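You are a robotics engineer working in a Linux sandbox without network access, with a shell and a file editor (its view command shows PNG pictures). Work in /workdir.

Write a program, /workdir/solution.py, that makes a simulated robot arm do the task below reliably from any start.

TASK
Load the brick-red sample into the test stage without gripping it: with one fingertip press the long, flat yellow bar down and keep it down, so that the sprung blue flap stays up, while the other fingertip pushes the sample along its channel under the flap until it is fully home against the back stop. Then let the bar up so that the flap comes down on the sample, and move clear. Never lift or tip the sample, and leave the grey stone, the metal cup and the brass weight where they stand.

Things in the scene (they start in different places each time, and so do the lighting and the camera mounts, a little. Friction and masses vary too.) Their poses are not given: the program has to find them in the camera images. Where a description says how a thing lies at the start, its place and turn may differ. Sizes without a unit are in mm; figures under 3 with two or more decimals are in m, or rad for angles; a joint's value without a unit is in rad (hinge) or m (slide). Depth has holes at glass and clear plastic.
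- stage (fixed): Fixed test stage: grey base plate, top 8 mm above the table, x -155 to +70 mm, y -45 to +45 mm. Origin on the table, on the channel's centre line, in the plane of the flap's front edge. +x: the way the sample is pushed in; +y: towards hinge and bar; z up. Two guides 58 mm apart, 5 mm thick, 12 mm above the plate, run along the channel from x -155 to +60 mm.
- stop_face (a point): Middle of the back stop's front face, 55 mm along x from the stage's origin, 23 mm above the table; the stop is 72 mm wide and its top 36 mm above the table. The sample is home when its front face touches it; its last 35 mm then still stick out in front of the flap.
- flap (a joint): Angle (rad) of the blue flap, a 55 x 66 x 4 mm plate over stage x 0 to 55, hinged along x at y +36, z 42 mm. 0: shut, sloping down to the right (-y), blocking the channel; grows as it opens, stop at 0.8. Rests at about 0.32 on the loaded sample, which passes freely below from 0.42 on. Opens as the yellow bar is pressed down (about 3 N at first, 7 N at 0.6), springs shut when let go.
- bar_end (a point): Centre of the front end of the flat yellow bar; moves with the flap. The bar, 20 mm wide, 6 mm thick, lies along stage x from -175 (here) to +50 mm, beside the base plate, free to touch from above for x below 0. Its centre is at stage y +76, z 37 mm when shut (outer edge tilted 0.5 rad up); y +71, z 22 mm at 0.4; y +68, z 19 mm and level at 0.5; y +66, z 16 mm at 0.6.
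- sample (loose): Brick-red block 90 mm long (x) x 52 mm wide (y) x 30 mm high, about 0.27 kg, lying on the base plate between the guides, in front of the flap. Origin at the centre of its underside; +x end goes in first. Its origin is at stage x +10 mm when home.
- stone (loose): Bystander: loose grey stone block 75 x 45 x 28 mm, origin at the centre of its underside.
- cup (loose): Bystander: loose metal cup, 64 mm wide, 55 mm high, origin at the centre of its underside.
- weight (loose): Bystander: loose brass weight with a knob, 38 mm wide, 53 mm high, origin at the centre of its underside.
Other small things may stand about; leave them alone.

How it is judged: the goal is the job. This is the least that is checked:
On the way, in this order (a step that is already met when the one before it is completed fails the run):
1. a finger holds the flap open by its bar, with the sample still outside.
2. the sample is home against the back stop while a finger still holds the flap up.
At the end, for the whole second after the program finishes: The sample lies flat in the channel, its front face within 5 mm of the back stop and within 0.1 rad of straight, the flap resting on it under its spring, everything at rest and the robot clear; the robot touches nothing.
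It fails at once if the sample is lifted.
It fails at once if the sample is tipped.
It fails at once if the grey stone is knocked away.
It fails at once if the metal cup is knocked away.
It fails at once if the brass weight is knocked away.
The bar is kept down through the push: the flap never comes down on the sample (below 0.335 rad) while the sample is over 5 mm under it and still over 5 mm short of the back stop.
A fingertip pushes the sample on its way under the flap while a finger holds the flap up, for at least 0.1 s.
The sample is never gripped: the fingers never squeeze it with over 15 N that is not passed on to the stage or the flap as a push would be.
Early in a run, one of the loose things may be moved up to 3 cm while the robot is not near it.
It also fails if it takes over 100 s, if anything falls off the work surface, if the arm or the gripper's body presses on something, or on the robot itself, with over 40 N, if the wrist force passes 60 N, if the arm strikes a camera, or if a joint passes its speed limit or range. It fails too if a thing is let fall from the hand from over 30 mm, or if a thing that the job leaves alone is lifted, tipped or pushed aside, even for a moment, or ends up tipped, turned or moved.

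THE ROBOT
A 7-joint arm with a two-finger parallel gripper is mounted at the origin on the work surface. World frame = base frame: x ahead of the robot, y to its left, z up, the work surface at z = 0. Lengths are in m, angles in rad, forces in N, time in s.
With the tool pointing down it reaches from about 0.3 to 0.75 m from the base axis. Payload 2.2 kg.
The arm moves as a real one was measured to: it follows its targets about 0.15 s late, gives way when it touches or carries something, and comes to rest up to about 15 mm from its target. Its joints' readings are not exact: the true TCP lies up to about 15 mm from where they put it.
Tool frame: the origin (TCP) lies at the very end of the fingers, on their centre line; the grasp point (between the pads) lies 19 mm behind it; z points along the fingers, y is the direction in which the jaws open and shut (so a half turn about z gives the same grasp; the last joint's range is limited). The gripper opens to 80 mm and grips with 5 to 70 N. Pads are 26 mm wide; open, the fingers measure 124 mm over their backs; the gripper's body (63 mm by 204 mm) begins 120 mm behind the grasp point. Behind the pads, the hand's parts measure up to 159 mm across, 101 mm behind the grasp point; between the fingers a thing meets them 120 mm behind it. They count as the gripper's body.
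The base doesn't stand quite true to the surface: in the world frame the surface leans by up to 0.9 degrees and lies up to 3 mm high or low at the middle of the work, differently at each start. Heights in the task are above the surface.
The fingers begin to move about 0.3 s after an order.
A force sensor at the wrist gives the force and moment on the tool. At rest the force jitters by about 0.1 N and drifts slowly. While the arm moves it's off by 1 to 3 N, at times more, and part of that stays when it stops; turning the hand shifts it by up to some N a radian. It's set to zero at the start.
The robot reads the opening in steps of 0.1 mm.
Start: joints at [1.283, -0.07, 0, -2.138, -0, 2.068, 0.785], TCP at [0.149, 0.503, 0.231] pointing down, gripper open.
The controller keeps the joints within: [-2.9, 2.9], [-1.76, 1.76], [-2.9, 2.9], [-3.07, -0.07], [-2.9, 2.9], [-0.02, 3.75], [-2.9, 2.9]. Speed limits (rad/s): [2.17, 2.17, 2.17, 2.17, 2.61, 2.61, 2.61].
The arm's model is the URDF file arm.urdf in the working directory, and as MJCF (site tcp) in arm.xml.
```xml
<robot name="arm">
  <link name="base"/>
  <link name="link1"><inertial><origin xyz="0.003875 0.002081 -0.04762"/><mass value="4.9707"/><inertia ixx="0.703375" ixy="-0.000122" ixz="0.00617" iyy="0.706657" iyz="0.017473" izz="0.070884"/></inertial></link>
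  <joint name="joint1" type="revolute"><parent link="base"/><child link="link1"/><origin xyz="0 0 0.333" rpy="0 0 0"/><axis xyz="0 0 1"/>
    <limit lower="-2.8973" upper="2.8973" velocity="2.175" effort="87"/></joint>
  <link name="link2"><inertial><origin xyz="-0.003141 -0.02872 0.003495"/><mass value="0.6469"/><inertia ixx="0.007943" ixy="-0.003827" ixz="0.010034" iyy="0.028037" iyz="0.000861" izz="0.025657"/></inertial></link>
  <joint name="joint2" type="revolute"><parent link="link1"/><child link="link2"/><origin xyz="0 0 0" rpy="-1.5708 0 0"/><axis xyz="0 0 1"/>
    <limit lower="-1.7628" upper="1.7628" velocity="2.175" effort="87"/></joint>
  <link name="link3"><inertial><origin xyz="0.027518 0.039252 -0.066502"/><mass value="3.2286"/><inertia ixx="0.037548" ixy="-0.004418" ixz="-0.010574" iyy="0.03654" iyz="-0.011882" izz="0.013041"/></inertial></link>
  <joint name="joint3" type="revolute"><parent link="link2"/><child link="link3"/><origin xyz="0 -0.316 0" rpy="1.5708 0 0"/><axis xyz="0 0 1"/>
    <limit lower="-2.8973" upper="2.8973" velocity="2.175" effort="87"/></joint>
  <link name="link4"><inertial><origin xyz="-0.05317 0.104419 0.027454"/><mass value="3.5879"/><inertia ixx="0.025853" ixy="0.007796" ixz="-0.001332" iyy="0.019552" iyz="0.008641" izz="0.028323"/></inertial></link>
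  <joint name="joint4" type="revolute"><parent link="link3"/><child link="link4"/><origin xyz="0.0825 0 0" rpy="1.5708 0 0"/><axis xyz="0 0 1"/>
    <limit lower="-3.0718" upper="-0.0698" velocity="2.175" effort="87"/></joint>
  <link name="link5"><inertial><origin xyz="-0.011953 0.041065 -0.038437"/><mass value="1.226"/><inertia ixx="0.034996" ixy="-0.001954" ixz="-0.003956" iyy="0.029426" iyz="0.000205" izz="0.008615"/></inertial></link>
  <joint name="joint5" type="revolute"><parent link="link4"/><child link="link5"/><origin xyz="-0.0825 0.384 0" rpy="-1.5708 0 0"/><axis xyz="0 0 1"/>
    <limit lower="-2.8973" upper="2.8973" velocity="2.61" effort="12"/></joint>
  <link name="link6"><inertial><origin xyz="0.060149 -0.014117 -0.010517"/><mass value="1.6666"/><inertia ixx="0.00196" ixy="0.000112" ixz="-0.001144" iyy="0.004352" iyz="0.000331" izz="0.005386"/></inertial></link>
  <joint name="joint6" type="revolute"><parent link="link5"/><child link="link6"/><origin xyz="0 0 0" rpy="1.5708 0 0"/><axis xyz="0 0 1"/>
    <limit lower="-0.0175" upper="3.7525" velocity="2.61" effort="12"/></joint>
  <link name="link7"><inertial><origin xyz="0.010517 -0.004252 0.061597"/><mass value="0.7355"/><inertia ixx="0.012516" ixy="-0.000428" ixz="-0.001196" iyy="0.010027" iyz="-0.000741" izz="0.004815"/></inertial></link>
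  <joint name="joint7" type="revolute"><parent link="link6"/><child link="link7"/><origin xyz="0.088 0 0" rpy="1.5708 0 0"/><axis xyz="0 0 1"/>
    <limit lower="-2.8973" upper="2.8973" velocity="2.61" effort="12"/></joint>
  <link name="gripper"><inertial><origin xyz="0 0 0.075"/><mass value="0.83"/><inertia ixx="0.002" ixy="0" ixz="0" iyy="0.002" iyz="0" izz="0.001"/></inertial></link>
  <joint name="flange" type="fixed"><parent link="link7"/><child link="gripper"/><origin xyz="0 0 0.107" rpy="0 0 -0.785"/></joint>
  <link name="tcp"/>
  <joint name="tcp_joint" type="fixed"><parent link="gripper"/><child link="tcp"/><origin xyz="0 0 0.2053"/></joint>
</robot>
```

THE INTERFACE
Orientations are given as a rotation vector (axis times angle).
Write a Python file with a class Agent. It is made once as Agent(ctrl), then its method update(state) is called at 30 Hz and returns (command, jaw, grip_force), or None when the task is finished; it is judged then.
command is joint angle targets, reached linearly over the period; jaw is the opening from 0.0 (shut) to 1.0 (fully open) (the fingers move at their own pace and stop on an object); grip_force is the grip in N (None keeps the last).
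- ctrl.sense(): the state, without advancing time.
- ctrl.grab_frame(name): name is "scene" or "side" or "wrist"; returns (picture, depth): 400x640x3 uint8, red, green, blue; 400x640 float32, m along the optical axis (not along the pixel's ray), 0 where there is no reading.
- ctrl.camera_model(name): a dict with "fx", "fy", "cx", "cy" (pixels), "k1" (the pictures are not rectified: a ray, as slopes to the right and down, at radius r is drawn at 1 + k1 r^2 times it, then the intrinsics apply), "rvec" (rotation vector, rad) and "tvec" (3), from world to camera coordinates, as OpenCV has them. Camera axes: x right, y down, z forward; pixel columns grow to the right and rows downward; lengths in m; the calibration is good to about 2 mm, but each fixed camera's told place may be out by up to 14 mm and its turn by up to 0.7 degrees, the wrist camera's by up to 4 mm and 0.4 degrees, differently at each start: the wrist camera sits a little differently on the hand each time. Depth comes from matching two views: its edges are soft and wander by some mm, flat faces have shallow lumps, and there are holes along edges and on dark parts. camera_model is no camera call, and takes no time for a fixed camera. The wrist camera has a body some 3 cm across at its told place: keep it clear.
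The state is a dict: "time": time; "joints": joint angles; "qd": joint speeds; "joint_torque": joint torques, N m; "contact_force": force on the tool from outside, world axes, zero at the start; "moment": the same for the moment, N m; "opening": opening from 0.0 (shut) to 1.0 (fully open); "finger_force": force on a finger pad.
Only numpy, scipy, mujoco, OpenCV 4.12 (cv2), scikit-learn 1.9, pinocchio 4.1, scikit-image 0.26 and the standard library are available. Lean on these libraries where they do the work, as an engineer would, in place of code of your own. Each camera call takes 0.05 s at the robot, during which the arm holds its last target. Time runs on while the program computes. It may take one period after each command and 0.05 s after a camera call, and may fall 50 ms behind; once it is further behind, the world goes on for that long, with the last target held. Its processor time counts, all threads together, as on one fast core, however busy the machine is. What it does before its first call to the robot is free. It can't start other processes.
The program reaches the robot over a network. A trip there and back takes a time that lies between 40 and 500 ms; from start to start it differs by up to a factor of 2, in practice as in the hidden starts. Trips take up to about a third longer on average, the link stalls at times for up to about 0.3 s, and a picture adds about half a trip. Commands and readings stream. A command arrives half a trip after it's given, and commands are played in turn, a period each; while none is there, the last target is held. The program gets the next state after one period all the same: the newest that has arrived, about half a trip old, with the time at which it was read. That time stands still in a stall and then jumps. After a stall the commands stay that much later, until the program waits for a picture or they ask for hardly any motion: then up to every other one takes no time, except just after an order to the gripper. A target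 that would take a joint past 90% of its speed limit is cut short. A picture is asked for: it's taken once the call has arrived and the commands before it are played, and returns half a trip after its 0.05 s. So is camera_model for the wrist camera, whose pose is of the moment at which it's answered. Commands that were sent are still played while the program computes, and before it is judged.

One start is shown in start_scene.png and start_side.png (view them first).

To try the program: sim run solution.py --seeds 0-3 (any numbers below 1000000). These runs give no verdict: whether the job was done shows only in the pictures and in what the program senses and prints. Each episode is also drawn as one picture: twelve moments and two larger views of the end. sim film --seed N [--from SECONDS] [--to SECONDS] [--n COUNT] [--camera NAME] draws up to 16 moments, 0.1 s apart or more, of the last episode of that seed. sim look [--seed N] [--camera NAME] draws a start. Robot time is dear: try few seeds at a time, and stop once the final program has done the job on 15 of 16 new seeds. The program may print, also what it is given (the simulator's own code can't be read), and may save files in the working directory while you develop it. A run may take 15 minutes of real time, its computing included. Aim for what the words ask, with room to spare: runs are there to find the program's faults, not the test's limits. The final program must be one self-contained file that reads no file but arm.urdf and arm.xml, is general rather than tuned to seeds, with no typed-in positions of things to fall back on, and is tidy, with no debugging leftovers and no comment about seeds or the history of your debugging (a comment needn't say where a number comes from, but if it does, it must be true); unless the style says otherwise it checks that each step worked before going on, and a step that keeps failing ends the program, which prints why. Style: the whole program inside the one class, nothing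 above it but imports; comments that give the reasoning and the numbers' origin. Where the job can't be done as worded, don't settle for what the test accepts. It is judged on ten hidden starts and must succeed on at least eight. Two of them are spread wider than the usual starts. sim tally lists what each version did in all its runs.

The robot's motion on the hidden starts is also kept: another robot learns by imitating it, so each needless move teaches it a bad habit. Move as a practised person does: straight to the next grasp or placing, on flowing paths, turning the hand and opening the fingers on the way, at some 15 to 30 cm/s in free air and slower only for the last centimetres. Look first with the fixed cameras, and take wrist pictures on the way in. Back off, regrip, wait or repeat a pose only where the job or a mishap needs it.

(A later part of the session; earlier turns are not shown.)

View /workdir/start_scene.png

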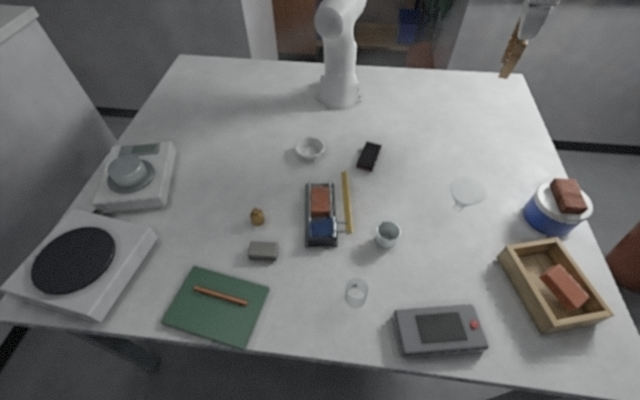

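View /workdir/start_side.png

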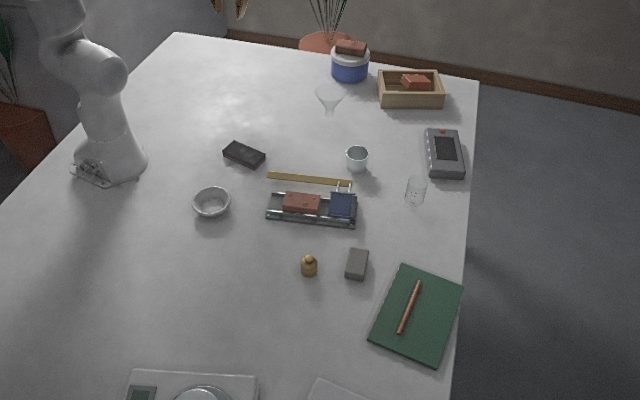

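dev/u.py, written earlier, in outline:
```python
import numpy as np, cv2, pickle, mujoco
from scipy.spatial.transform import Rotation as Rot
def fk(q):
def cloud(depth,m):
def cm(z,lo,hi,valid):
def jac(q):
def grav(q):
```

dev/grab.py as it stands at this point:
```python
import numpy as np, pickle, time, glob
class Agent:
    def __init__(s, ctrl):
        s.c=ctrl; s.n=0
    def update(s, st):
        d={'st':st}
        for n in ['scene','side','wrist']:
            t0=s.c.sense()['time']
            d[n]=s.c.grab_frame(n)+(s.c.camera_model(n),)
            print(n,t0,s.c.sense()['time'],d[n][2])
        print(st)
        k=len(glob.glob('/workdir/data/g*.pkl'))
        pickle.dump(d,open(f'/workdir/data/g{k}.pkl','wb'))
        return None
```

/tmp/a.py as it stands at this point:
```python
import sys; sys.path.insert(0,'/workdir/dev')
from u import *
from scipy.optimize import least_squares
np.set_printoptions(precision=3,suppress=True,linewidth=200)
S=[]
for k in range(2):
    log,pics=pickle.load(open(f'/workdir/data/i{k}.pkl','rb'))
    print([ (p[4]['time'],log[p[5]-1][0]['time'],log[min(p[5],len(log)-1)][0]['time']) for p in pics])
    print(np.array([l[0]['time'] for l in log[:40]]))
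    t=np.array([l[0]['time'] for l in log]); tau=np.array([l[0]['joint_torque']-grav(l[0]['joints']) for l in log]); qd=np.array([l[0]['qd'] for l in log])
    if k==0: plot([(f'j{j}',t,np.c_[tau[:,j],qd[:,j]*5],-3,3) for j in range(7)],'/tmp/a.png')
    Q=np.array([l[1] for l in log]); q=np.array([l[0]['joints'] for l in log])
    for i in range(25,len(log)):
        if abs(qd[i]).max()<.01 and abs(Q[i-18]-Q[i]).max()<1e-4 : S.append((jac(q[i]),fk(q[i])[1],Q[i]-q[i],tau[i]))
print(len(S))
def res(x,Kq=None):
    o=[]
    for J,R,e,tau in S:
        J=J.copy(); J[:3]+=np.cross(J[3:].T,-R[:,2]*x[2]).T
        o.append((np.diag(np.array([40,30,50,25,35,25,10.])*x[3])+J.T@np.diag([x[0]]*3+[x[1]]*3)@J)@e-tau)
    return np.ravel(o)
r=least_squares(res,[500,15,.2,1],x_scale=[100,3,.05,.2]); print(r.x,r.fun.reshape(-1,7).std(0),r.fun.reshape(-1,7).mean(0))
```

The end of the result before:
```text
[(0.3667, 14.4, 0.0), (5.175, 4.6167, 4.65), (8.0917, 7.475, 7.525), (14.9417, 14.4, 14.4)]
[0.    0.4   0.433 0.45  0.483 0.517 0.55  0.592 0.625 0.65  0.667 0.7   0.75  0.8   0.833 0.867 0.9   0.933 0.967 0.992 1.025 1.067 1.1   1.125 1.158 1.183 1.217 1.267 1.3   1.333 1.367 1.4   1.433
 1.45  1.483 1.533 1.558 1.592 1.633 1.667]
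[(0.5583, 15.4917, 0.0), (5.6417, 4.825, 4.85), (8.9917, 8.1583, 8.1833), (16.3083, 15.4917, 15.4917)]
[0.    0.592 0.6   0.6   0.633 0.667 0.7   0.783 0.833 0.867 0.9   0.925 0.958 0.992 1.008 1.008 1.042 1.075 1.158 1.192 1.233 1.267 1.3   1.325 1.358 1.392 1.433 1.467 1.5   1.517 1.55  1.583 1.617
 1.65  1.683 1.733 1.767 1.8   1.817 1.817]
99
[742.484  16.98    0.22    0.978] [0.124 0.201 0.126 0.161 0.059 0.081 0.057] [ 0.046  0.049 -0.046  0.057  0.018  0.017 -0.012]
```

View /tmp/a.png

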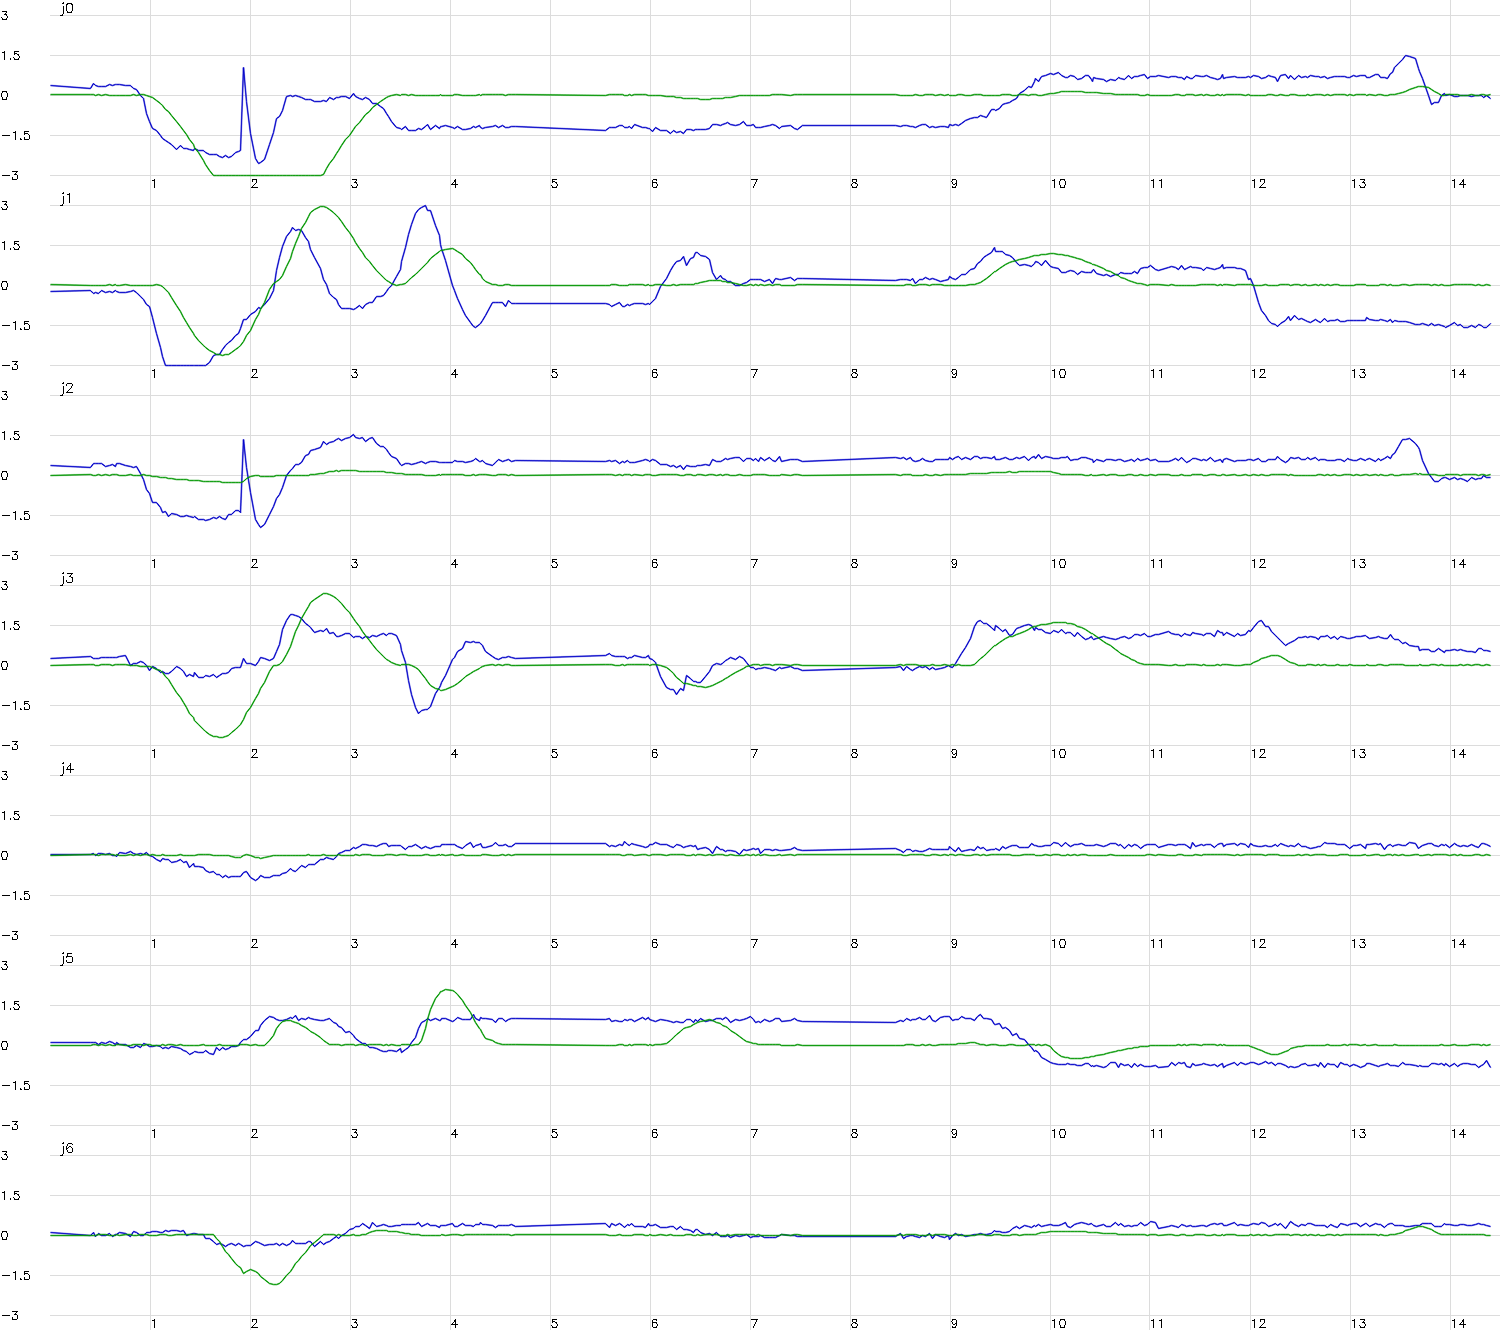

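```bash
cd /workdir; cat > /tmp/a.py <<'E'
import sys; sys.path.insert(0,'/workdir/dev')
from u import *
from scipy.signal import savgol_filter
from scipy.optimize import least_squares
np.set_printoptions(precision=4,suppress=True,linewidth=200)
Kq=np.diag([40,30,50,25,35,25,10.]);Dq=np.diag([4,6,5,5,3,2,1.])
for k in range(2):
    log,pics=pickle.load(open(f'/workdir/data/i{k}.pkl','rb'))
    t=np.array([l[0]['time'] for l in log]); _,ix=np.unique(t,return_index=True)
    q=np.array([l[0]['joints'] for l in log]); qd=np.array([l[0]['qd'] for l in log]); tau=np.array([l[0]['joint_torque'] for l in log]); Q=np.array([l[1] for l in log])
    a=np.gradient(qd[ix],t[ix],axis=0); r=[]
    for i,j in enumerate(ix):
        D.qpos[:]=q[j];D.qvel[:]=qd[j];D.qacc[:]=a[i];mujoco.mj_inverse(M,D); r.append(tau[j]-D.qfrc_inverse)
    r=np.array(r); v=qd[ix]
    for j in range(7):
        print(j,[ (m.sum(),np.median(r[m,j]).round(2)) if m.sum() else None for m in (v[:,j]<-.25,(v[:,j]<-.015)&(v[:,j]>-.25),(v[:,j]>.015)&(v[:,j]<.25),v[:,j]>.25)])
    # damping / delay
    for seg in [(85,134),(140,190),(196,275)]:
      def res(x):
        o=[]; tt=np.median(t[seg[0]:seg[1]]-np.arange(*seg)/30)
        for i in range(*seg):
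            kk=(t[i]-tt)*30-x[0]*30; c=np.array([np.interp(kk,np.arange(len(Q)),Q[:,j]) for j in range(7)])
            J=jac(q[i]); J[:3]+=np.cross(J[3:].T,-fk(q[i])[1][:,2]*.2053).T
            o.append((Kq+J.T@np.diag([750]*3+[15]*3)@J)@(c-q[i])-(x[1]*Dq+x[2]*J.T@np.diag([37]*3+[2]*3)@J)@qd[i]-tau[i]+grav(q[i]))
        return np.ravel(o)
      s=least_squares(res,[.4,1,1],loss='soft_l1',f_scale=.2,diff_step=1e-3); print(seg,s.x,s.fun.std())
    for n,im,dp,m,st,i in pics:
        P=cloud(dp,m); p,R=fk(st['joints'])
        ok=(dp>0)&(abs(P[...,2])<.03)&(abs(P[...,0]-.5)<.3)&(abs(P[...,1])<.35); X=P[ok][::7]; w=abs(X[:,2]-np.median(X[:,2]))<.01; A=np.c_[X[:,0]-.55,X[:,1],np.ones(len(X))]
        for th in [.006,.004,.003,.002,.002]:
            c=np.linalg.lstsq(A[w],X[w,2],rcond=None)[0]; w=abs(A@c-X[:,2])<th
        H=P[...,2]-(c[0]*(P[...,0]-.55)+c[1]*P[...,1]+c[2]); h=cv2.cvtColor(im,cv2.COLOR_RGB2HSV)
        near=(abs(P[...,0]-.55)<.2)&(abs(P[...,1])<.2)&(H<.06)&(H>.025)&(dp>0)&(h[...,1]>50)
        Y=near&(h[...,0]>14)&(h[...,0]<35); Rd=near&(h[...,0]<12)
        print(n,'plane',c,'bar',np.median(H[Y]).round(4),'sample',np.median(H[Rd]).round(4),np.median(P[Rd],axis=0),np.percentile(P[Rd][:,0],[.5,99.5]),np.percentile(P[Y][:,0],[.5]))
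        if n=='wrist':
            Rc=Rot.from_rotvec(m['rvec']).as_matrix(); print('   cam',R.T@(-Rc.T@m['tvec']-p))
E
python /tmp/a.py
```

```text
0 [(np.int64(52), np.float64(-1.3)), (np.int64(37), np.float64(-1.22)), (np.int64(24), np.float64(0.72)), None]
1 [(np.int64(22), np.float64(-2.26)), (np.int64(10), np.float64(-2.21)), (np.int64(91), np.float64(0.67)), (np.int64(26), np.float64(0.44))]
2 [None, (np.int64(28), np.float64(-0.61)), (np.int64(41), np.float64(0.54)), None]
3 [(np.int64(22), np.float64(-0.08)), (np.int64(59), np.float64(-0.27)), (np.int64(54), np.float64(1.22)), (np.int64(41), np.float64(1.31))]
4 [None, (np.int64(7), np.float64(-0.83)), None, None]
5 [None, (np.int64(39), np.float64(-0.72)), (np.int64(57), np.float64(0.95)), (np.int64(11), np.float64(0.94))]
6 [(np.int64(14), np.float64(-0.35)), (np.int64(18), np.float64(-0.33)), (np.int64(39), np.float64(0.36)), None]
(85, 134) [0.4561 1.2526 0.7401] 1.4317392043655144
(140, 190) [0.4395 1.1952 1.1662] 0.11814432968374965
(196, 275) [0.4602 1.2293 0.9631] 0.10617214438219678
side plane [ 0.017  -0.0072 -0.012 ] bar 0.034 sample 0.0367 [ 0.5498 -0.1028  0.0254] [0.5023 0.5951] [0.4658]
wrist plane [ 0.0195 -0.0124 -0.0003] bar 0.0396 sample 0.0379 [ 0.549  -0.1092  0.0389] [0.4998 0.5895] [0.4613]
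   cam [ 0.0665  0.0188 -0.1847]
wrist plane [ 0.0193 -0.0109 -0.0004] bar 0.0397 sample 0.0379 [ 0.5481 -0.1084  0.0387] [0.4996 0.5896] [0.4618]
   cam [ 0.0665  0.0188 -0.1847]
wrist plane [ 0.0202 -0.0144 -0.0006] bar 0.0396 sample 0.0378 [ 0.5426 -0.1018  0.0386] [0.4957 0.5901] [0.4756]
   cam [ 0.0665  0.0188 -0.1847]
0 [(np.int64(46), np.float64(-1.26)), (np.int64(61), np.float64(-0.96)), None, None]
1 [(np.int64(10), np.float64(-1.8)), (np.int64(19), np.float64(-1.8)), (np.int64(93), np.float64(1.03)), (np.int64(15), np.float64(0.94))]
2 [None, (np.int64(26), np.float64(-1.2)), (np.int64(24), np.float64(0.83)), None]
3 [(np.int64(14), np.float64(0.08)), (np.int64(66), np.float64(0.1)), (np.int64(64), np.float64(1.58)), (np.int64(31), np.float64(1.64))]
4 [None, None, None, None]
5 [None, (np.int64(41), np.float64(-0.6)), (np.int64(61), np.float64(1.09)), (np.int64(7), np.float64(1.04))]
6 [None, (np.int64(24), np.float64(-0.37)), (np.int64(58), np.float64(0.41)), (np.int64(12), np.float64(0.37))]
(85, 134) [0.6391 1.205  1.3241] 2.544015973185735
(140, 190) [0.6003 1.5632 1.242 ] 0.1337884594973086
(196, 275) [0.6137 1.0276 1.4347] 0.10776227461321293
side plane [-0.0142  0.0014  0.0008] bar 0.036 sample 0.0365 [0.5731 0.0125 0.0369] [0.5281 0.6156] [0.5057]
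wrist plane [ 0.0009 -0.018   0.003 ] bar 0.0396 sample 0.0379 [0.5902 0.0127 0.0407] [0.5412 0.6345] [0.5184]
   cam [ 0.0665  0.0188 -0.1847]
wrist plane [ 0.0008 -0.0164  0.0029] bar 0.0396 sample 0.0379 [0.5821 0.0165 0.0406] [0.5405 0.6198] [0.5173]
   cam [ 0.0665  0.0188 -0.1847]
wrist plane [ 0.0008 -0.0204  0.0022] bar 0.0397 sample 0.0379 [0.6047 0.019  0.0399] [0.5462 0.636 ] [0.518]
   cam [ 0.0665  0.0188 -0.1847]
```

```bash
cd /workdir; cat > solution.py <<'E'
import os
from collections import deque
from types import SimpleNamespace

import cv2
import mujoco
import numpy as np
from scipy.spatial.transform import Rotation
from scipy.stats import theilslopes


class Agent:
    """Loads the sample with a half-open hand: one fingertip on the bar, one behind the sample.

    The pressed bar runs 66 mm beside the channel's centre line with its top 18 mm above the
    table, which is also a good height to push the sample (8 to 38 mm). So, with the fingertips
    that far apart, one stroke down opens the flap and one stroke along the channel loads it.

    The job is a generator that yields one command a period. Goals are given in the stage frame.
    Each wrist picture places that frame anew in the world as the joint readings tell it, so the
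    readings' errors cancel. Units are m, rad, N and s.
    """

    DT = 1 / 30
    TRIES = 3

    # Stage and hand, from the task description.
    HINGE = np.array([0.036, 0.042])        # y, z of the hinge
    BAR_SHUT = np.array([0.076, 0.037])     # y, z of the bar's centre with the flap shut
    BAR_LEVEL = 0.5                         # flap angle at which the bar is level
    BAR_HALF_THICK = 0.003
    BAR_FRONT = -0.175
    SAMPLE_TOP = 0.038
    REAR_HOME = -0.035                      # x of the sample's rear face when it is home
    FLAP_RESTING = 0.32
    FULL_OPENING = 0.080
    FINGER_HALF_WIDTH = 0.013

    # The sample passes from 0.42 on and the flap's stop is at 0.8: hold it in the middle.
    FLAP_HELD = 0.60
    SPREAD = 0.067          # between the fingertips: from the held bar to the channel's middle
    TIP_THICK = 0.002       # the fingers are wedges that end about this thin
    GAP = 0.007             # left behind the sample on the way down, for camera and servo errors
    LOOK_HEIGHT = 0.11      # fingertips well above the bystanders (55 mm), all of the bar in view
    SEAT_FORCE = 8.0        # on the back stop: well over the force sensor's error of up to 3 N

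    # Servo model, fitted to logged joint torques and lags in free air: springs and dampers at
    # the joints and at the flange, dry friction and a steady offset torque in each joint.
    JOINT_K = np.diag([40.0, 30, 50, 25, 35, 25, 10])
    JOINT_D = np.diag([4.0, 6, 5, 5, 3, 2, 1])
    FLANGE_K = np.diag([750.0] * 3 + [15] * 3)
    FLANGE_D = np.diag([37.0] * 3 + [2] * 3)
    FRICTION = np.array([1.0, 1.4, 0.9, 0.75, 0.8, 0.84, 0.37])
    OFFSET = np.array([-0.2, -0.6, -0.1, 0.65, 0.0, 0.18, 0.0])
    # With the hand pointing down, joints 3 and 5 need not turn; friction would spoil small moves.
    MOVING = [0, 1, 3, 4 + 1, 6]

    # OpenCV hue (0 to 180) and its tolerance, read from pictures of the three coloured parts.
    HUES = {"yellow": (24, 11), "red": (4, 9), "blue": (111, 14)}

    def __init__(self, ctrl):
        self.ctrl = ctrl
        beside = os.path.join(os.path.dirname(os.path.abspath(__file__)), "arm.xml")
        self.model = mujoco.MjModel.from_xml_path(beside if os.path.exists(beside) else "arm.xml")
        self.data = mujoco.MjData(self.model)
        self.cameras = {}
        self.recent = deque(maxlen=10)      # the latest states, a third of a second of them
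        self.jaw = 1.0
        self.force = np.zeros(3)            # that the hand is to exert, world axes
        self.friction = np.zeros(7)         # that the joints are expected to meet
        self.steps = self.job()

    def update(self, state):
        self.state = state
        self.recent.append(state)
        return next(self.steps, None)

    # ------------------------------------------------------------------ the job

    def job(self):
        self.joints = self.command = np.array(self.state["joints"])
        rear = self.find_stage()
        if rear is None:
            print("Stopping: neither fixed camera shows the stage with its sample.")
            return
        for attempt in range(1, self.TRIES + 1):
            try:
                yield from self.approach(rear)
                rear, angle = self.survey()
                yield from self.press(rear, angle)
                yield from self.confirm_open()
                yield from self.push()
                yield from self.release()
                rear, loaded = self.inspect()
                if loaded:
                    print("The sample is home and the flap rests on it.")
                    return
                print(f"Try {attempt}: the sample is not home under the flap.")
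            except RuntimeError as fault:
                print(f"Try {attempt}: {fault}.")
                if self.place()[2] < self.LOOK_HEIGHT / 2:
                    yield from self.release()
        print(f"Stopping: the sample was not loaded in {self.TRIES} tries.")

    def approach(self, rear):
        """One sweep to just behind and above the sample, turning the hand on the way."""
        # 10 mm to the bar's side of the working line, the open fingers hide neither the bar's
        # end nor the sample's, even if the fixed camera was 25 mm out.
        goal = np.array([max(rear - 0.015, self.BAR_FRONT + 0.02), 0.044, self.LOOK_HEIGHT])
        way = goal - self.place()
        time = 0.7 + np.linalg.norm(way) / 0.28
        self.jaw, self.skew = 1.0, 0.0
        # The hand stays high over the clutter for the first third of the way.
        yield from self.move([(way * [1, 1, 0], 0, time, 0.7),
                              (way * [0, 0, 1], time / 3, time, 0.7)])

    def survey(self):
        """Places the stage from close by; returns the x of the sample's rear and the flap angle."""
        view = self.look("wrist")
        angle, bar = self.align_with_bar(view)
        slip = np.percentile(bar[:, 0], 0.2) - self.BAR_FRONT
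        if abs(slip) > 0.04:
            raise RuntimeError("the bar's end is not where the fixed camera saw it")
        self.origin = self.origin + self.axes[:, 0] * slip
        return self.sample_rear(view), angle

    def press(self, rear, angle):
        """Comes down behind the sample and, in the same stroke, takes the bar along its arc."""
        pusher_x = rear - self.FINGER_HALF_WIDTH - self.GAP
        # If the sample lies so far back that the other fingertip would overhang the bar's end,
        # the hand is turned to let that fingertip lead. At 0.35 rad it still ends short of x = 0.
        lead = max(0.0, self.BAR_FRONT + 0.006 - pusher_x)
        self.skew = min(np.arctan2(lead, self.SPREAD), 0.35)
        self.to_bar_tip = np.array([np.tan(self.skew), 1, 0]) * self.SPREAD / 2
        self.jaw = (self.SPREAD / np.cos(self.skew) - self.TIP_THICK) / self.FULL_OPENING
        tip_x = pusher_x + 2 * self.to_bar_tip[0]
        touch = np.r_[tip_x, self.bar_top(angle)] - self.to_bar_tip
        held = np.r_[tip_x, self.bar_top(self.FLAP_HELD)] - self.to_bar_tip
        way = touch - self.place()

        def spring(place, _):
            # The spring's 3 N at first and 7 N when held, eased in over the last 3 mm of air.
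            top = self.bar_top(0)[1]
            load = np.interp(place[2], [held[2], top], [7.0, 3.0])
            return np.array([0, 0, -load * np.clip((touch[2] - place[2]) / 0.003 + 1, 0, 1)])

        # The sideways correction is over before the tips are down at the bar's height.
        yield from self.move([(way * [1, 1, 0], 0, 0.75),
                              (way * [0, 0, 1], 0, 1.2),
                              (held - touch, 0.85, 1.75)], spring)

    def confirm_open(self):
        """Reads the flap angle off the bar's height and sets the line along which to push."""
        for _ in range(self.TRIES):
            view = self.look("wrist")
            place = self.place()
            angle, _ = self.align_with_bar(view, beyond=place[0] + 0.03)
            place = self.place()
            y, z = self.bar_top(self.FLAP_HELD)
            self.line = np.array([0, y - self.to_bar_tip[1],
                                  place[2] + z - self.bar_top(angle)[1]])
            if angle > 0.48:
                return
            if abs(self.line[2] - place[2]) > 0.012:
                break
            yield from self.move([((self.line - place) * [0, 1, 1], 0, 0.6)])
        raise RuntimeError(f"the bar did not go down (flap at {angle:.2f} rad)")

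    def push(self):
        """Slides along the bar until the sample is felt to be against the back stop."""
        start = self.place()
        home = self.REAR_HOME - self.FINGER_HALF_WIDTH + self.to_bar_tip[0]
        length = home - start[0]
        time = 0.7 + length / 0.08
        hold = self.force @ self.axes * [0, 1, 1]
        trim = np.zeros(3)
        drags = []

        def load(place, t):
            # The arm gives about 2 mm per N, so the drag of bar and sample is fed forward,
            # and the seating force is added on the last centimetres.
            actual = self.place(self.state["joints"])
            if t > 0.8:
                # Slow integral action (readings are up to 0.7 s old) keeps the tip on its line.
                trim[:] = np.clip(trim + (self.line - actual) * [0, 350, 600] * self.DT, -4, 4)
            if start[0] + 0.015 < actual[0] < home - 0.012:
                drags.append(self.push_force())
            drag = np.interp(t, [0, 0.3], [0, 6.0])
            seat = np.interp(t, [time - 0.3, time + 0.5], [0, self.SEAT_FORCE])
            return hold + trim + [drag + seat, 0, 0]

        yield from self.move([(np.array([length, 0, 0]), 0, time, 0.7),
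                              ((self.line - start) * [0, 1, 1], 0, 0.5)], load)
        for tick in range(90):
            self.force = self.axes @ load(None, time + tick * self.DT)
            yield self.servo(self.joints)
            old, new = self.recent[0], self.recent[-1]
            x = self.place(new["joints"])[0]
            span = new["time"] - old["time"]
            still = span > 0.15 and abs(x - self.place(old["joints"])[0]) < 0.004 * span
            if still and x > home - 0.008 and self.push_force() > np.median(drags or [0]) + 3:
                return
        raise RuntimeError("the sample was not felt to reach the back stop")

    def release(self):
        """Draws back off the sample, lets the bar up gently and rises clear, in one curve."""
        # The push must be gone before the hand rises, or friction would lift the sample's end.
        loaded = self.force @ self.axes
        rise = self.LOOK_HEIGHT - self.place()[2]

        def unload(_, t):
            along = np.interp(t, [0, 0.3, 0.6, 1.0], [loaded[0], -4, -4, 0])
            return np.r_[along, loaded[1:] * np.interp(t, [0.5, 1.1], [1, 0])]

        yield from self.move([(np.array([-0.012, 0, 0]), 0.1, 0.8),
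                              (np.array([0, 0.004, 0.014]), 0.4, 1.2),
                              (np.array([0, 0, rise - 0.014]), 0.85, 1.9)], unload)

    def inspect(self):
        """Returns the x of the sample's rear, and whether it is home with the flap lying on it."""
        view = self.look("wrist")
        angle, _ = self.align_with_bar(view, beyond=self.place()[0] + 0.03)
        flap = self.patch(view, "blue", (-0.02, 0.06), (-0.03, 0.03), 0.042, "the flap")
        rear = self.sample_rear(view)
        short = self.REAR_HOME - (rear - np.percentile(flap[:, 0], 0.5))
        print(f"Sample {short * 1000:.1f} mm short of home, flap at {angle:.2f} rad.")
        return rear, short < 0.004 and abs(angle - self.FLAP_RESTING) < 0.08

    def push_force(self):
        return -self.state["contact_force"] @ self.axes[:, 0]

    def bar_centre(self, angle):
        """y, z of the bar's centre at a flap angle: it swings down about the hinge."""
        c, s = np.cos(angle), np.sin(angle)
        return self.HINGE + np.array([[c, s], [-s, c]]) @ (self.BAR_SHUT - self.HINGE)

    def bar_top(self, angle):
        tilt = angle - self.BAR_LEVEL
        return self.bar_centre(angle) + self.BAR_HALF_THICK * np.array([np.sin(tilt), np.cos(tilt)])

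    # ------------------------------------------------------------------ seeing

    def camera(self, name):
        """Pixel rays and pose of a camera, asked for once; the wrist's pose is in the tool frame."""
        if name not in self.cameras:
            told = self.ctrl.camera_model(name)
            v, u = np.mgrid[:400, :640].astype(np.float32)
            drawn = np.dstack([(u - told["cx"]) / told["fx"], (v - told["cy"]) / told["fy"]])
            slopes = drawn
            for _ in range(4):
                slopes = drawn / (1 + told["k1"] * (slopes[..., :1] ** 2 + slopes[..., 1:] ** 2))
            turn = Rotation.from_rotvec(told["rvec"]).as_matrix().T
            eye = -turn @ told["tvec"]
            if name == "wrist":
                tcp, tool = self.forward(self.state["joints"])
                eye, turn = tool.T @ (eye - tcp), tool.T @ turn
            self.cameras[name] = eye, np.dstack([slopes, np.ones_like(u)]) @ turn.T
        return self.cameras[name]

    def look(self, name):
        """Takes a picture; returns its rays, colours, table plane and heights above that plane."""
        eye, rays = self.camera(name)
        picture, depth = self.ctrl.grab_frame(name)
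        if name == "wrist":
            self.settle(self.ctrl.sense()["joints"])
            tcp, tool = self.forward(self.joints)
            eye = tcp + tool @ (eye - [0, self.mount_shift(eye + rays * depth[..., None]), 0])
            rays = rays @ tool.T
        points = eye + rays * depth[..., None]

        # The table is the commonest level within reach; the plane is refitted ever more tightly.
        some, colours = points[::4, ::4].reshape(-1, 3), picture[::4, ::4].reshape(-1, 3)
        near = (np.hypot(some[:, 0], some[:, 1]) < 0.85) & (np.abs(some[:, 2]) < 0.07)
        if near.sum() < 500:
            raise RuntimeError(f"the {name} camera does not see the table")
        some, colours = some[near], colours[near]
        terms = np.c_[some[:, :2], np.ones(len(some))]
        plane = np.array([0, 0, np.median(some[:, 2])])
        for band in (0.015, 0.008, 0.005, 0.003):
            on = np.abs(terms @ plane - some[:, 2]) < band
            plane = np.linalg.lstsq(terms[on], some[on, 2], rcond=None)[0]
        height = np.where(depth > 0, points[..., 2] - points[..., :2] @ plane[:2] - plane[2], -1)

        # The table is a neutral grey, which takes the tint of the light out of the colours.
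        grey = np.median(colours[on], axis=0)
        balanced = cv2.transform(cv2.GaussianBlur(picture, (3, 3), 0), np.diag(grey.mean() / grey))
        return SimpleNamespace(eye=eye, rays=rays, plane=plane, height=height,
                               hsv=cv2.cvtColor(balanced, cv2.COLOR_RGB2HSV))

    def mount_shift(self, points):
        """How far the wrist camera's told place is out across the jaws, where the bar leaves least
        room. The flat inner face of the bar finger is in view and its true place is known."""
        x, y, z = points.reshape(-1, 3)[::3].T
        shift = y + self.state["opening"] * self.FULL_OPENING / 2
        face = (np.abs(shift) < 0.008) & (np.abs(x + 0.002) < 0.005) & (np.abs(z + 0.04) < 0.015)
        return np.median(shift[face]) if face.sum() > 30 else 0.0

    def pixels(self, view, colour):
        """Mask of a colour at the heights of the stage's parts, which leaves out the fingers."""
        hue, tolerance = self.HUES[colour]
        off = np.abs((view.hsv[..., 0].astype(int) - hue + 90) % 180 - 90)
        # Depth has holes along edges, so its masks are grown and colour draws the outline.
        grow = np.ones((5, 5), np.uint8)
        raised = cv2.dilate((view.height > 0.011).astype(np.uint8), grow) > 0
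        tall = cv2.dilate((view.height > 0.07).astype(np.uint8), grow) > 0
        return (off <= tolerance) & (view.hsv[..., 1] > 35) & raised & ~tall

    def project(self, view, mask, level):
        """World points where the masked pixels' rays are at a given height above the table."""
        rays = view.rays[mask]
        normal = np.r_[-view.plane[:2], 1]
        reach = (view.plane[2] + level - view.eye @ normal) / (rays @ normal)
        return view.eye + rays * reach[:, None]

    def blob(self, view, colour, x_range, y_range, level, what):
        """Mask of the largest blob of a colour within a window of the stage frame."""
        mask = self.pixels(view, colour)
        x, y, _ = self.to_stage(self.project(view, mask, level)).T
        mask[mask] = (x_range[0] < x) & (x < x_range[1]) & (y_range[0] < y) & (y < y_range[1])
        count, labels, stats, _ = cv2.connectedComponentsWithStats(mask.astype(np.uint8))
        areas = stats[1:, cv2.CC_STAT_AREA]
        if count < 2 or areas.max() < 60:
            raise RuntimeError(f"{what} is not in view")
        return labels == 1 + areas.argmax()

    def patch(self, view, colour, x_range, y_range, level, what):
        """That blob's points in the stage frame."""
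        mask = self.blob(view, colour, x_range, y_range, level, what)
        return self.to_stage(self.project(view, mask, level))

    def sample_rear(self, view):
        top = self.patch(view, "red", (-0.21, 0.0), (-0.018, 0.018), self.SAMPLE_TOP, "the sample")
        return np.percentile(top[:, 0], 0.3)

    def find_stage(self):
        """First estimate of the stage frame; returns the x of the sample's rear, or None."""
        self.camera("wrist")    # its mount is best worked out now, with the arm at rest
        for name in ("side", "scene"):      # the side camera has the sharper picture
            try:
                view = self.look(name)
                self.match_stage(view)
                return self.sample_rear(view)
            except RuntimeError as fault:
                print(f"The {name} camera: {fault}.")
        return None

    def match_stage(self, view):
        """Tries each blue blob as the flap, and each heading, for a bar in its proper place.
        Other red, blue and yellow things on the table are not arranged like that."""
        yellow = self.project(view, self.pixels(view, "yellow"), self.BAR_SHUT[1])
        count, labels, stats, _ = cv2.connectedComponentsWithStats(
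            self.pixels(view, "blue").astype(np.uint8))
        flap_centre = np.array([0.0275, 0.004, 0.032])      # of the shut flap, in the stage frame
        headings = np.radians(np.arange(0, 360, 1.5))
        c, s = np.cos(headings)[:, None], np.sin(headings)[:, None]
        best = 0, None, None
        for label in 1 + np.flatnonzero(stats[1:, cv2.CC_STAT_AREA] > 60):
            centre = self.project(view, labels == label, flap_centre[2]).mean(axis=0)
            dx, dy, _ = (yellow[np.linalg.norm(yellow - centre, axis=1) < 0.25] - centre).T
            x, y = c * dx + s * dy + flap_centre[0], c * dy - s * dx + flap_centre[1]
            fits = (np.abs(y - self.BAR_SHUT[0]) < 0.012) & (x > self.BAR_FRONT) & (x < 0.05)
            score = fits.sum(axis=1)
            k = score.argmax()
            covered = len(np.unique(np.floor(x[k, fits[k]] / 0.01))) * 0.01
            if covered > 0.14 and score[k] > best[0]:       # of the bar's 225 mm
                best = score[k], centre, headings[k]
        _, centre, heading = best
        if centre is None:
            raise RuntimeError("no blue flap with a yellow bar beside it")
        self.set_stage(view, centre, heading)
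        self.set_stage(view, centre - self.axes @ (flap_centre * [1, 1, 0]), heading)

    def align_with_bar(self, view, beyond=-0.23):
        """Refits the stage's height, heading and y to the part of the bar at x > beyond.
        Returns the flap angle and the bar's points in the stage frame."""
        self.set_stage(view, self.origin, self.heading)
        mask = self.blob(view, "yellow", (beyond, 0.04), (0.03, 0.12), 0.028, "the bar")
        inner = cv2.erode(mask.astype(np.uint8), np.ones((7, 7), np.uint8)) > 0
        heights = view.height[inner & (view.height > 0)]
        if len(heights) < 200:
            raise RuntimeError("too little of the bar is in view")
        angles = np.linspace(0.9, 0, 46)
        angle = np.interp(np.median(heights), [self.bar_top(a)[1] for a in angles], angles)
        y, z = self.bar_centre(angle)
        points = self.project(view, mask, z)

        # A line through the middles of 5 mm slices; those that a finger cuts short are outvoted.
        bar = self.to_stage(points)
        slices = np.floor(bar[:, 0] / 0.005)
        middles = np.array([bar[slices == k].mean(axis=0) for k in np.unique(slices)])
        slope, offset, _, _ = theilslopes(middles[:, 1], middles[:, 0], method="joint")
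        x = np.median(middles[:, 0])
        pivot = self.origin + self.axes @ [x, offset + slope * x, 0]
        self.set_stage(view, pivot, self.heading + np.arctan(slope))
        self.set_stage(view, pivot - self.axes @ [x, y, 0], self.heading)
        return angle, self.to_stage(points)

    def set_stage(self, view, origin, heading):
        """Lays the stage frame on the table as this view sees it."""
        a, b, c = view.plane
        up = np.array([-a, -b, 1]) / np.linalg.norm([a, b, 1])
        left = np.cross(up, [np.cos(heading), np.sin(heading), 0])
        left /= np.linalg.norm(left)
        self.axes = np.column_stack([np.cross(left, up), left, up])
        self.origin = np.array([origin[0], origin[1], a * origin[0] + b * origin[1] + c])
        self.heading = heading

    def to_stage(self, points):
        return (points - self.origin) @ self.axes

    # ------------------------------------------------------------------ moving

    def forward(self, joints):
        """The TCP and the tool's axes; leaves self.data at these joints for the Jacobians."""
        self.data.qpos[:] = joints
        mujoco.mj_kinematics(self.model, self.data)
        mujoco.mj_comPos(self.model, self.data)
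        tcp = self.data.site("tcp")
        return tcp.xpos.copy(), tcp.xmat.reshape(3, 3).copy()

    def jacobian(self, point):
        jac = np.zeros((6, 7))
        mujoco.mj_jac(self.model, self.data, jac[:3], jac[3:], point, self.model.body("gripper").id)
        return jac

    def place(self, joints=None):
        """The TCP in the stage frame: as planned, or at the given joints."""
        return self.to_stage(self.forward(self.joints if joints is None else joints)[0])

    def inverse(self, goal, turn):
        """Joints near the present plan for a pose. The position counts far more than the turn,
        as five joints cannot match the table's slight lean sideways."""
        joints = self.joints.copy()
        weights = np.array([1, 1, 1, 0.03, 0.03, 0.03])
        for _ in range(3):
            tcp, tool = self.forward(joints)
            error = np.r_[goal - tcp, Rotation.from_matrix(turn @ tool.T).as_rotvec()]
            jac = self.jacobian(tcp)[:, self.MOVING]
            joints[self.MOVING] += np.linalg.lstsq(jac * weights[:, None], error * weights,
                                                   rcond=None)[0]
        return np.clip(joints, *(self.model.jnt_range.T + [[0.05], [-0.05]]))

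    def servo_model(self, joints):
        """The servo's stiffness and damping, and the steady torque that it has to supply."""
        tcp, _ = self.forward(joints)
        flange = self.jacobian(self.data.body("gripper").xpos)
        return (self.JOINT_K + flange.T @ self.FLANGE_K @ flange,
                self.JOINT_D + flange.T @ self.FLANGE_D @ flange,
                self.OFFSET + self.jacobian(tcp)[:3].T @ self.force)

    def servo(self, joints):
        """The command that brings the arm to these joints. The servo is a soft spring, so the
        target leads by as much as it takes to overcome friction, damping and the hand's load.
        This is fed forward, as the readings come back too late for tight feedback."""
        step, self.joints = joints - self.joints, joints
        # Friction turns round within 2 mrad of travel. A tenth is left, so as never to overshoot.
        limit = 0.9 * self.FRICTION
        self.friction = np.clip(self.friction + limit * step / 0.001, -limit, limit)
        stiffness, damping, steady = self.servo_model(joints)
        torque = steady + self.friction + 0.8 * damping @ step / self.DT
        self.command = joints + np.linalg.solve(stiffness, torque)
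        return self.command, self.jaw, 40.0

    def settle(self, joints):
        """Carries on the plan from where the arm has really come to rest, without a jolt."""
        self.joints = np.array(joints)
        stiffness, _, steady = self.servo_model(self.joints)
        held = stiffness @ (self.command - self.joints) - steady
        self.friction = np.clip(held, -self.FRICTION, self.FRICTION)

    @staticmethod
    def progress(t, begin, end, ramp=None):
        """Share of a stroke done at time t: the speed rises and falls as half a cosine wave
        over the ramp time and is steady in between."""
        span = end - begin
        ramp = min(ramp or span, span / 2)

        def run(time):
            rising = np.clip(time, 0, ramp)
            return (rising - ramp / np.pi * np.sin(np.pi * rising / ramp)) / 2 + max(time - ramp, 0)

        return (run(t - begin) - run(t - end + ramp)) / (span - ramp)

    def move(self, strokes, load=None):
        """Plays overlapping strokes (stage-frame shift, begin, end[, ramp]), whose sum is one
        flowing path. The hand turns to its working pose during the first of them.
        load(place, t) gives the force to exert on the way, in the stage frame."""
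        start, tool = self.place(), self.forward(self.joints)[1]
        # Fingers down and the wrist camera ahead, where it sees the sample and the flap.
        pose = self.axes @ Rotation.from_euler("xz", [np.pi, -self.skew]).as_matrix()
        twist = Rotation.from_matrix(pose @ tool.T).as_rotvec()
        for tick in range(1, 1 + int(np.ceil(max(stroke[2] for stroke in strokes) / self.DT))):
            t = tick * self.DT
            shares = [self.progress(t, *stroke[1:]) for stroke in strokes]
            place = start + sum(share * stroke[0] for share, stroke in zip(shares, strokes))
            if load:
                self.force = self.axes @ load(place, t)
            turn = Rotation.from_rotvec(shares[0] * twist).as_matrix() @ tool
            yield self.servo(self.inverse(self.origin + self.axes @ place, turn))
E
sed -i 's/4 + 1, 6\]/5, 6]/' solution.py
cat > /tmp/a.py <<'E'
import sys,time; sys.path[:0]=['/workdir/dev','/workdir']
from u import *
from solution import Agent
np.set_printoptions(precision=4,suppress=True,linewidth=200)
class C:
    def __init__(s,d): s.d=d
    def grab_frame(s,n): return s.d[n][:2]
    def camera_model(s,n): return s.d[n][2]
    def sense(s): return s.d['st']
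for k in range(3):
    d=pickle.load(open(f'/workdir/data/g{k}.pkl','rb')); a=Agent(C(d)); a.state=d['st']
    for n in ['side','scene']:
        t=time.time(); v=a.look(n); t1=time.time(); a.match_stage(v); print(k,n,a.origin,a.heading,a.sample_rear(v),t1-t,time.time()-t1)
    e,r=a.camera('wrist'); print(a.mount_shift(e+r*d['wrist'][1][...,None]))
for k in range(2):
    log,pics=pickle.load(open(f'/workdir/data/i{k}.pkl','rb'))
    d={'side':pics[0][1:4],'wrist':pics[1][1:4],'st':pics[1][4]}; a=Agent(C(d)); a.state=d['st']; a.command=d['st']['joints']
    print(a.find_stage(),a.origin,a.heading)
    for p in pics[1:3]:
        d['wrist']=p[1:4]; d['st']=p[4]; t=time.time(); print(a.survey(),a.origin,a.heading,time.time()-t); e,r=a.camera('wrist'); print(a.mount_shift(e+r*p[2][...,None]))
    p=pics[3];d['wrist']=p[1:4]; d['st']=p[4]; print(a.inspect(),a.origin,a.heading)
E
OMP_NUM_THREADS=1 python /tmp/a.py
```

```text
0 side [ 0.6067  0.0055 -0.002 ] 5.995205980600522 -0.12834607578570661 0.04789137840270996 0.022380828857421875
Traceback (most recent call last):
  File "/tmp/a.py", line 13, in <module>
    t=time.time(); v=a.look(n); t1=time.time(); a.match_stage(v); print(k,n,a.origin,a.heading,a.sample_rear(v),t1-t,time.time()-t1)
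                                                                                               ~~~~~~~~~~~~~^^^
  File "/workdir/solution.py", line 332, in sample_rear
    top = self.patch(view, "red", (-0.21, 0.0), (-0.018, 0.018), self.SAMPLE_TOP, "the sample")
  File "/workdir/solution.py", line 328, in patch
    mask = self.blob(view, colour, x_range, y_range, level, what)
  File "/workdir/solution.py", line 323, in blob
    raise RuntimeError(f"{what} is not in view")
RuntimeError: the sample is not in view
```

```bash
cd /workdir; cat > /tmp/b.py <<'E'
exec(open('/tmp/a.py').read().split('for k in')[0])
d=pickle.load(open(f'/workdir/data/g0.pkl','rb')); a=Agent(C(d)); a.state=d['st']
v=a.look('scene'); print(v.plane); a.match_stage(v); print(a.origin,a.heading)
o=np.dstack([a.pixels(v,c)*255 for c in ['blue','yellow','red']]).astype('uint8'); cv2.imwrite('/tmp/a.png',np.hstack([o,cm(v.height,-.02,.06,v.height>-1)]))
E
python /tmp/b.py
```

View /tmp/a.png

```text
[ 0.002   0.0214 -0.0122]
[0.5519 0.6355 0.0025] 3.8484510006474966
```

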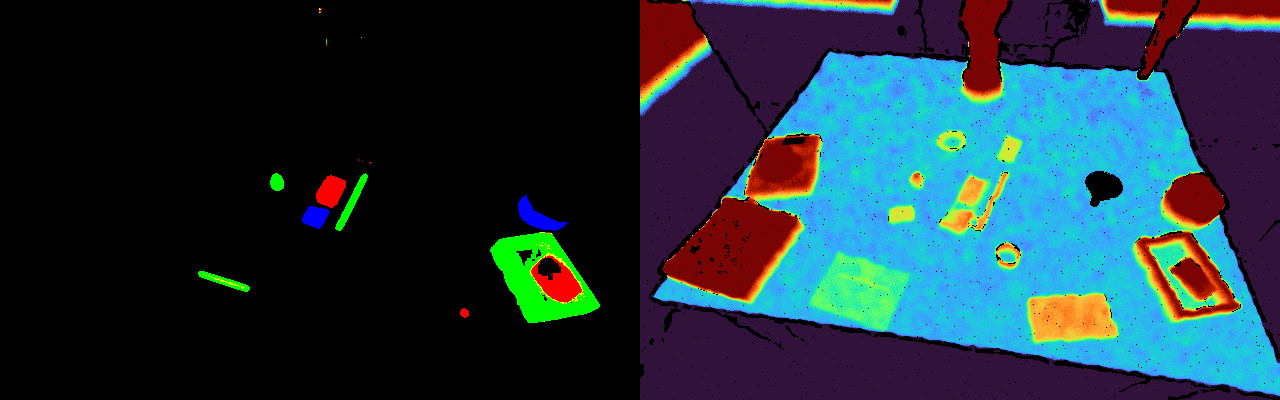

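```bash
cd /workdir; python - <<'E'
s=open('solution.py').read()
a=s.index('    def match_stage'); b=s.index('    def align_with_bar')
s=s[:a]+'''    def match_stage(self, view):
        """Tries each flap-sized blue blob, at each heading, for a narrow yellow bar beside it and
        red in the channel. Other things of these colours on the table are not arranged so."""
        yellow = self.project(view, self.pixels(view, "yellow"), self.BAR_SHUT[1])
        red = self.project(view, self.pixels(view, "red"), self.SAMPLE_TOP)
        _, labels, stats, _ = cv2.connectedComponentsWithStats(
            self.pixels(view, "blue").astype(np.uint8))
        flap_centre = np.array([0.0275, 0.004, 0.032])      # of the shut flap, in the stage frame
        headings = np.radians(np.arange(-180, 180, 1.5))
        c, s = np.cos(headings)[:, None], np.sin(headings)[:, None]

        def around(points, centre):
            dx, dy, _ = (points[np.linalg.norm(points - centre, axis=1) < 0.25] - centre).T
            return c * dx + s * dy + flap_centre[0], c * dy - s * dx + flap_centre[1]

        best = 0, None, None
        for label in 1 + np.flatnonzero(stats[1:, cv2.CC_STAT_AREA] > 60):
            flap = self.project(view, labels == label, flap_centre[2])
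            centre = flap.mean(axis=0)
            if np.linalg.norm(flap - centre, axis=1).max() > 0.06:  # its half diagonal is 43 mm
                continue
            x, y = around(red, centre)
            sample = ((np.abs(y) < 0.026) & (x > -0.19) & (x < 0)).sum(axis=1)
            x, y = around(yellow, centre)
            aside = np.where((x > self.BAR_FRONT) & (x < 0.05), np.abs(y - self.BAR_SHUT[0]), 1)
            on, beside = aside < 0.014, (aside >= 0.014) & (aside < 0.04)
            score = (on.sum(axis=1) - beside.sum(axis=1)) * (sample > 60)
            k = score.argmax()
            covered = len(np.unique(np.floor(x[k, on[k]] / 0.01))) * 0.01
            if covered > 0.14 and score[k] > best[0]:       # of the bar's 225 mm
                best = score[k], centre, headings[k]
        _, centre, heading = best
        if centre is None:
            raise RuntimeError("no blue flap with its bar and sample")
        self.set_stage(view, centre, heading)
        self.set_stage(view, centre - self.axes @ (flap_centre * [1, 1, 0]), heading)

'''+s[b:]
open('solution.py','w').write(s)
E
OMP_NUM_THREADS=1 python /tmp/a.py
```

```text
0 side [ 0.6067  0.0055 -0.002 ] -0.2879793265790644 -0.12834607578570661 0.0320587158203125 0.019603490829467773
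0 scene [ 0.5888  0.0042 -0.0109] -0.3141592653589793 -0.1295945377235217 0.029578208923339844 0.017679691314697266
0.0004536101206893059
1 side [ 0.6285  0.007  -0.0076] 0.2879793265790644 -0.1370530076105147 0.042099952697753906 0.020604848861694336
1 scene [ 0.6323  0.014  -0.0079] 0.3141592653589793 -0.13529025767725314 0.028082847595214844 0.018616676330566406
-0.0027009210133855377
2 side [ 0.6596 -0.0249 -0.0032] -0.34033920413889424 -0.11757057090448936 0.037384986877441406 0.01902008056640625
2 scene [ 0.6586 -0.0306  0.0148] -0.39269908169872414 -0.11658742317497905 0.028410673141479492 0.017815351486206055
0.0009059571638743852
-0.1433637446608868 [ 0.6441 -0.0936 -0.0094] 0.026179938779914945
(np.float64(-0.1382371177763592), np.float64(0.0)) [ 0.6398 -0.1058  0.0028] 0.046954571777572694 0.02733159065246582
0.00027884508681268183
(np.float64(-0.13875114132201194), np.float64(0.0)) [ 0.64   -0.1043  0.0025] 0.04916211727391378 0.029480457305908203
0.0003089610391188921
Sample 103.6 mm short of home, flap at 0.00 rad.
(np.float64(-0.13795694934715233), np.False_) [ 0.6403 -0.1055  0.0028] 0.052487166344203855
-0.1242187763091527 [ 0.6475 -0.0016 -0.0005] -0.2879793265790644
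(np.float64(-0.12251501968320624), np.float64(0.0)) [ 0.6623 -0.0106  0.0034] -0.2994533344606868 0.02651524543762207
-4.070883802406722e-05
(np.float64(-0.12257077881852815), np.float64(0.0)) [ 0.6619 -0.0089  0.0032] -0.2964360517273062 0.02618122100830078
-7.847983300741934e-05
Sample 86.1 mm short of home, flap at 0.00 rad.
(np.float64(-0.120637018469556), np.False_) [ 0.6611 -0.0106  0.0026] -0.30021616230313186
```

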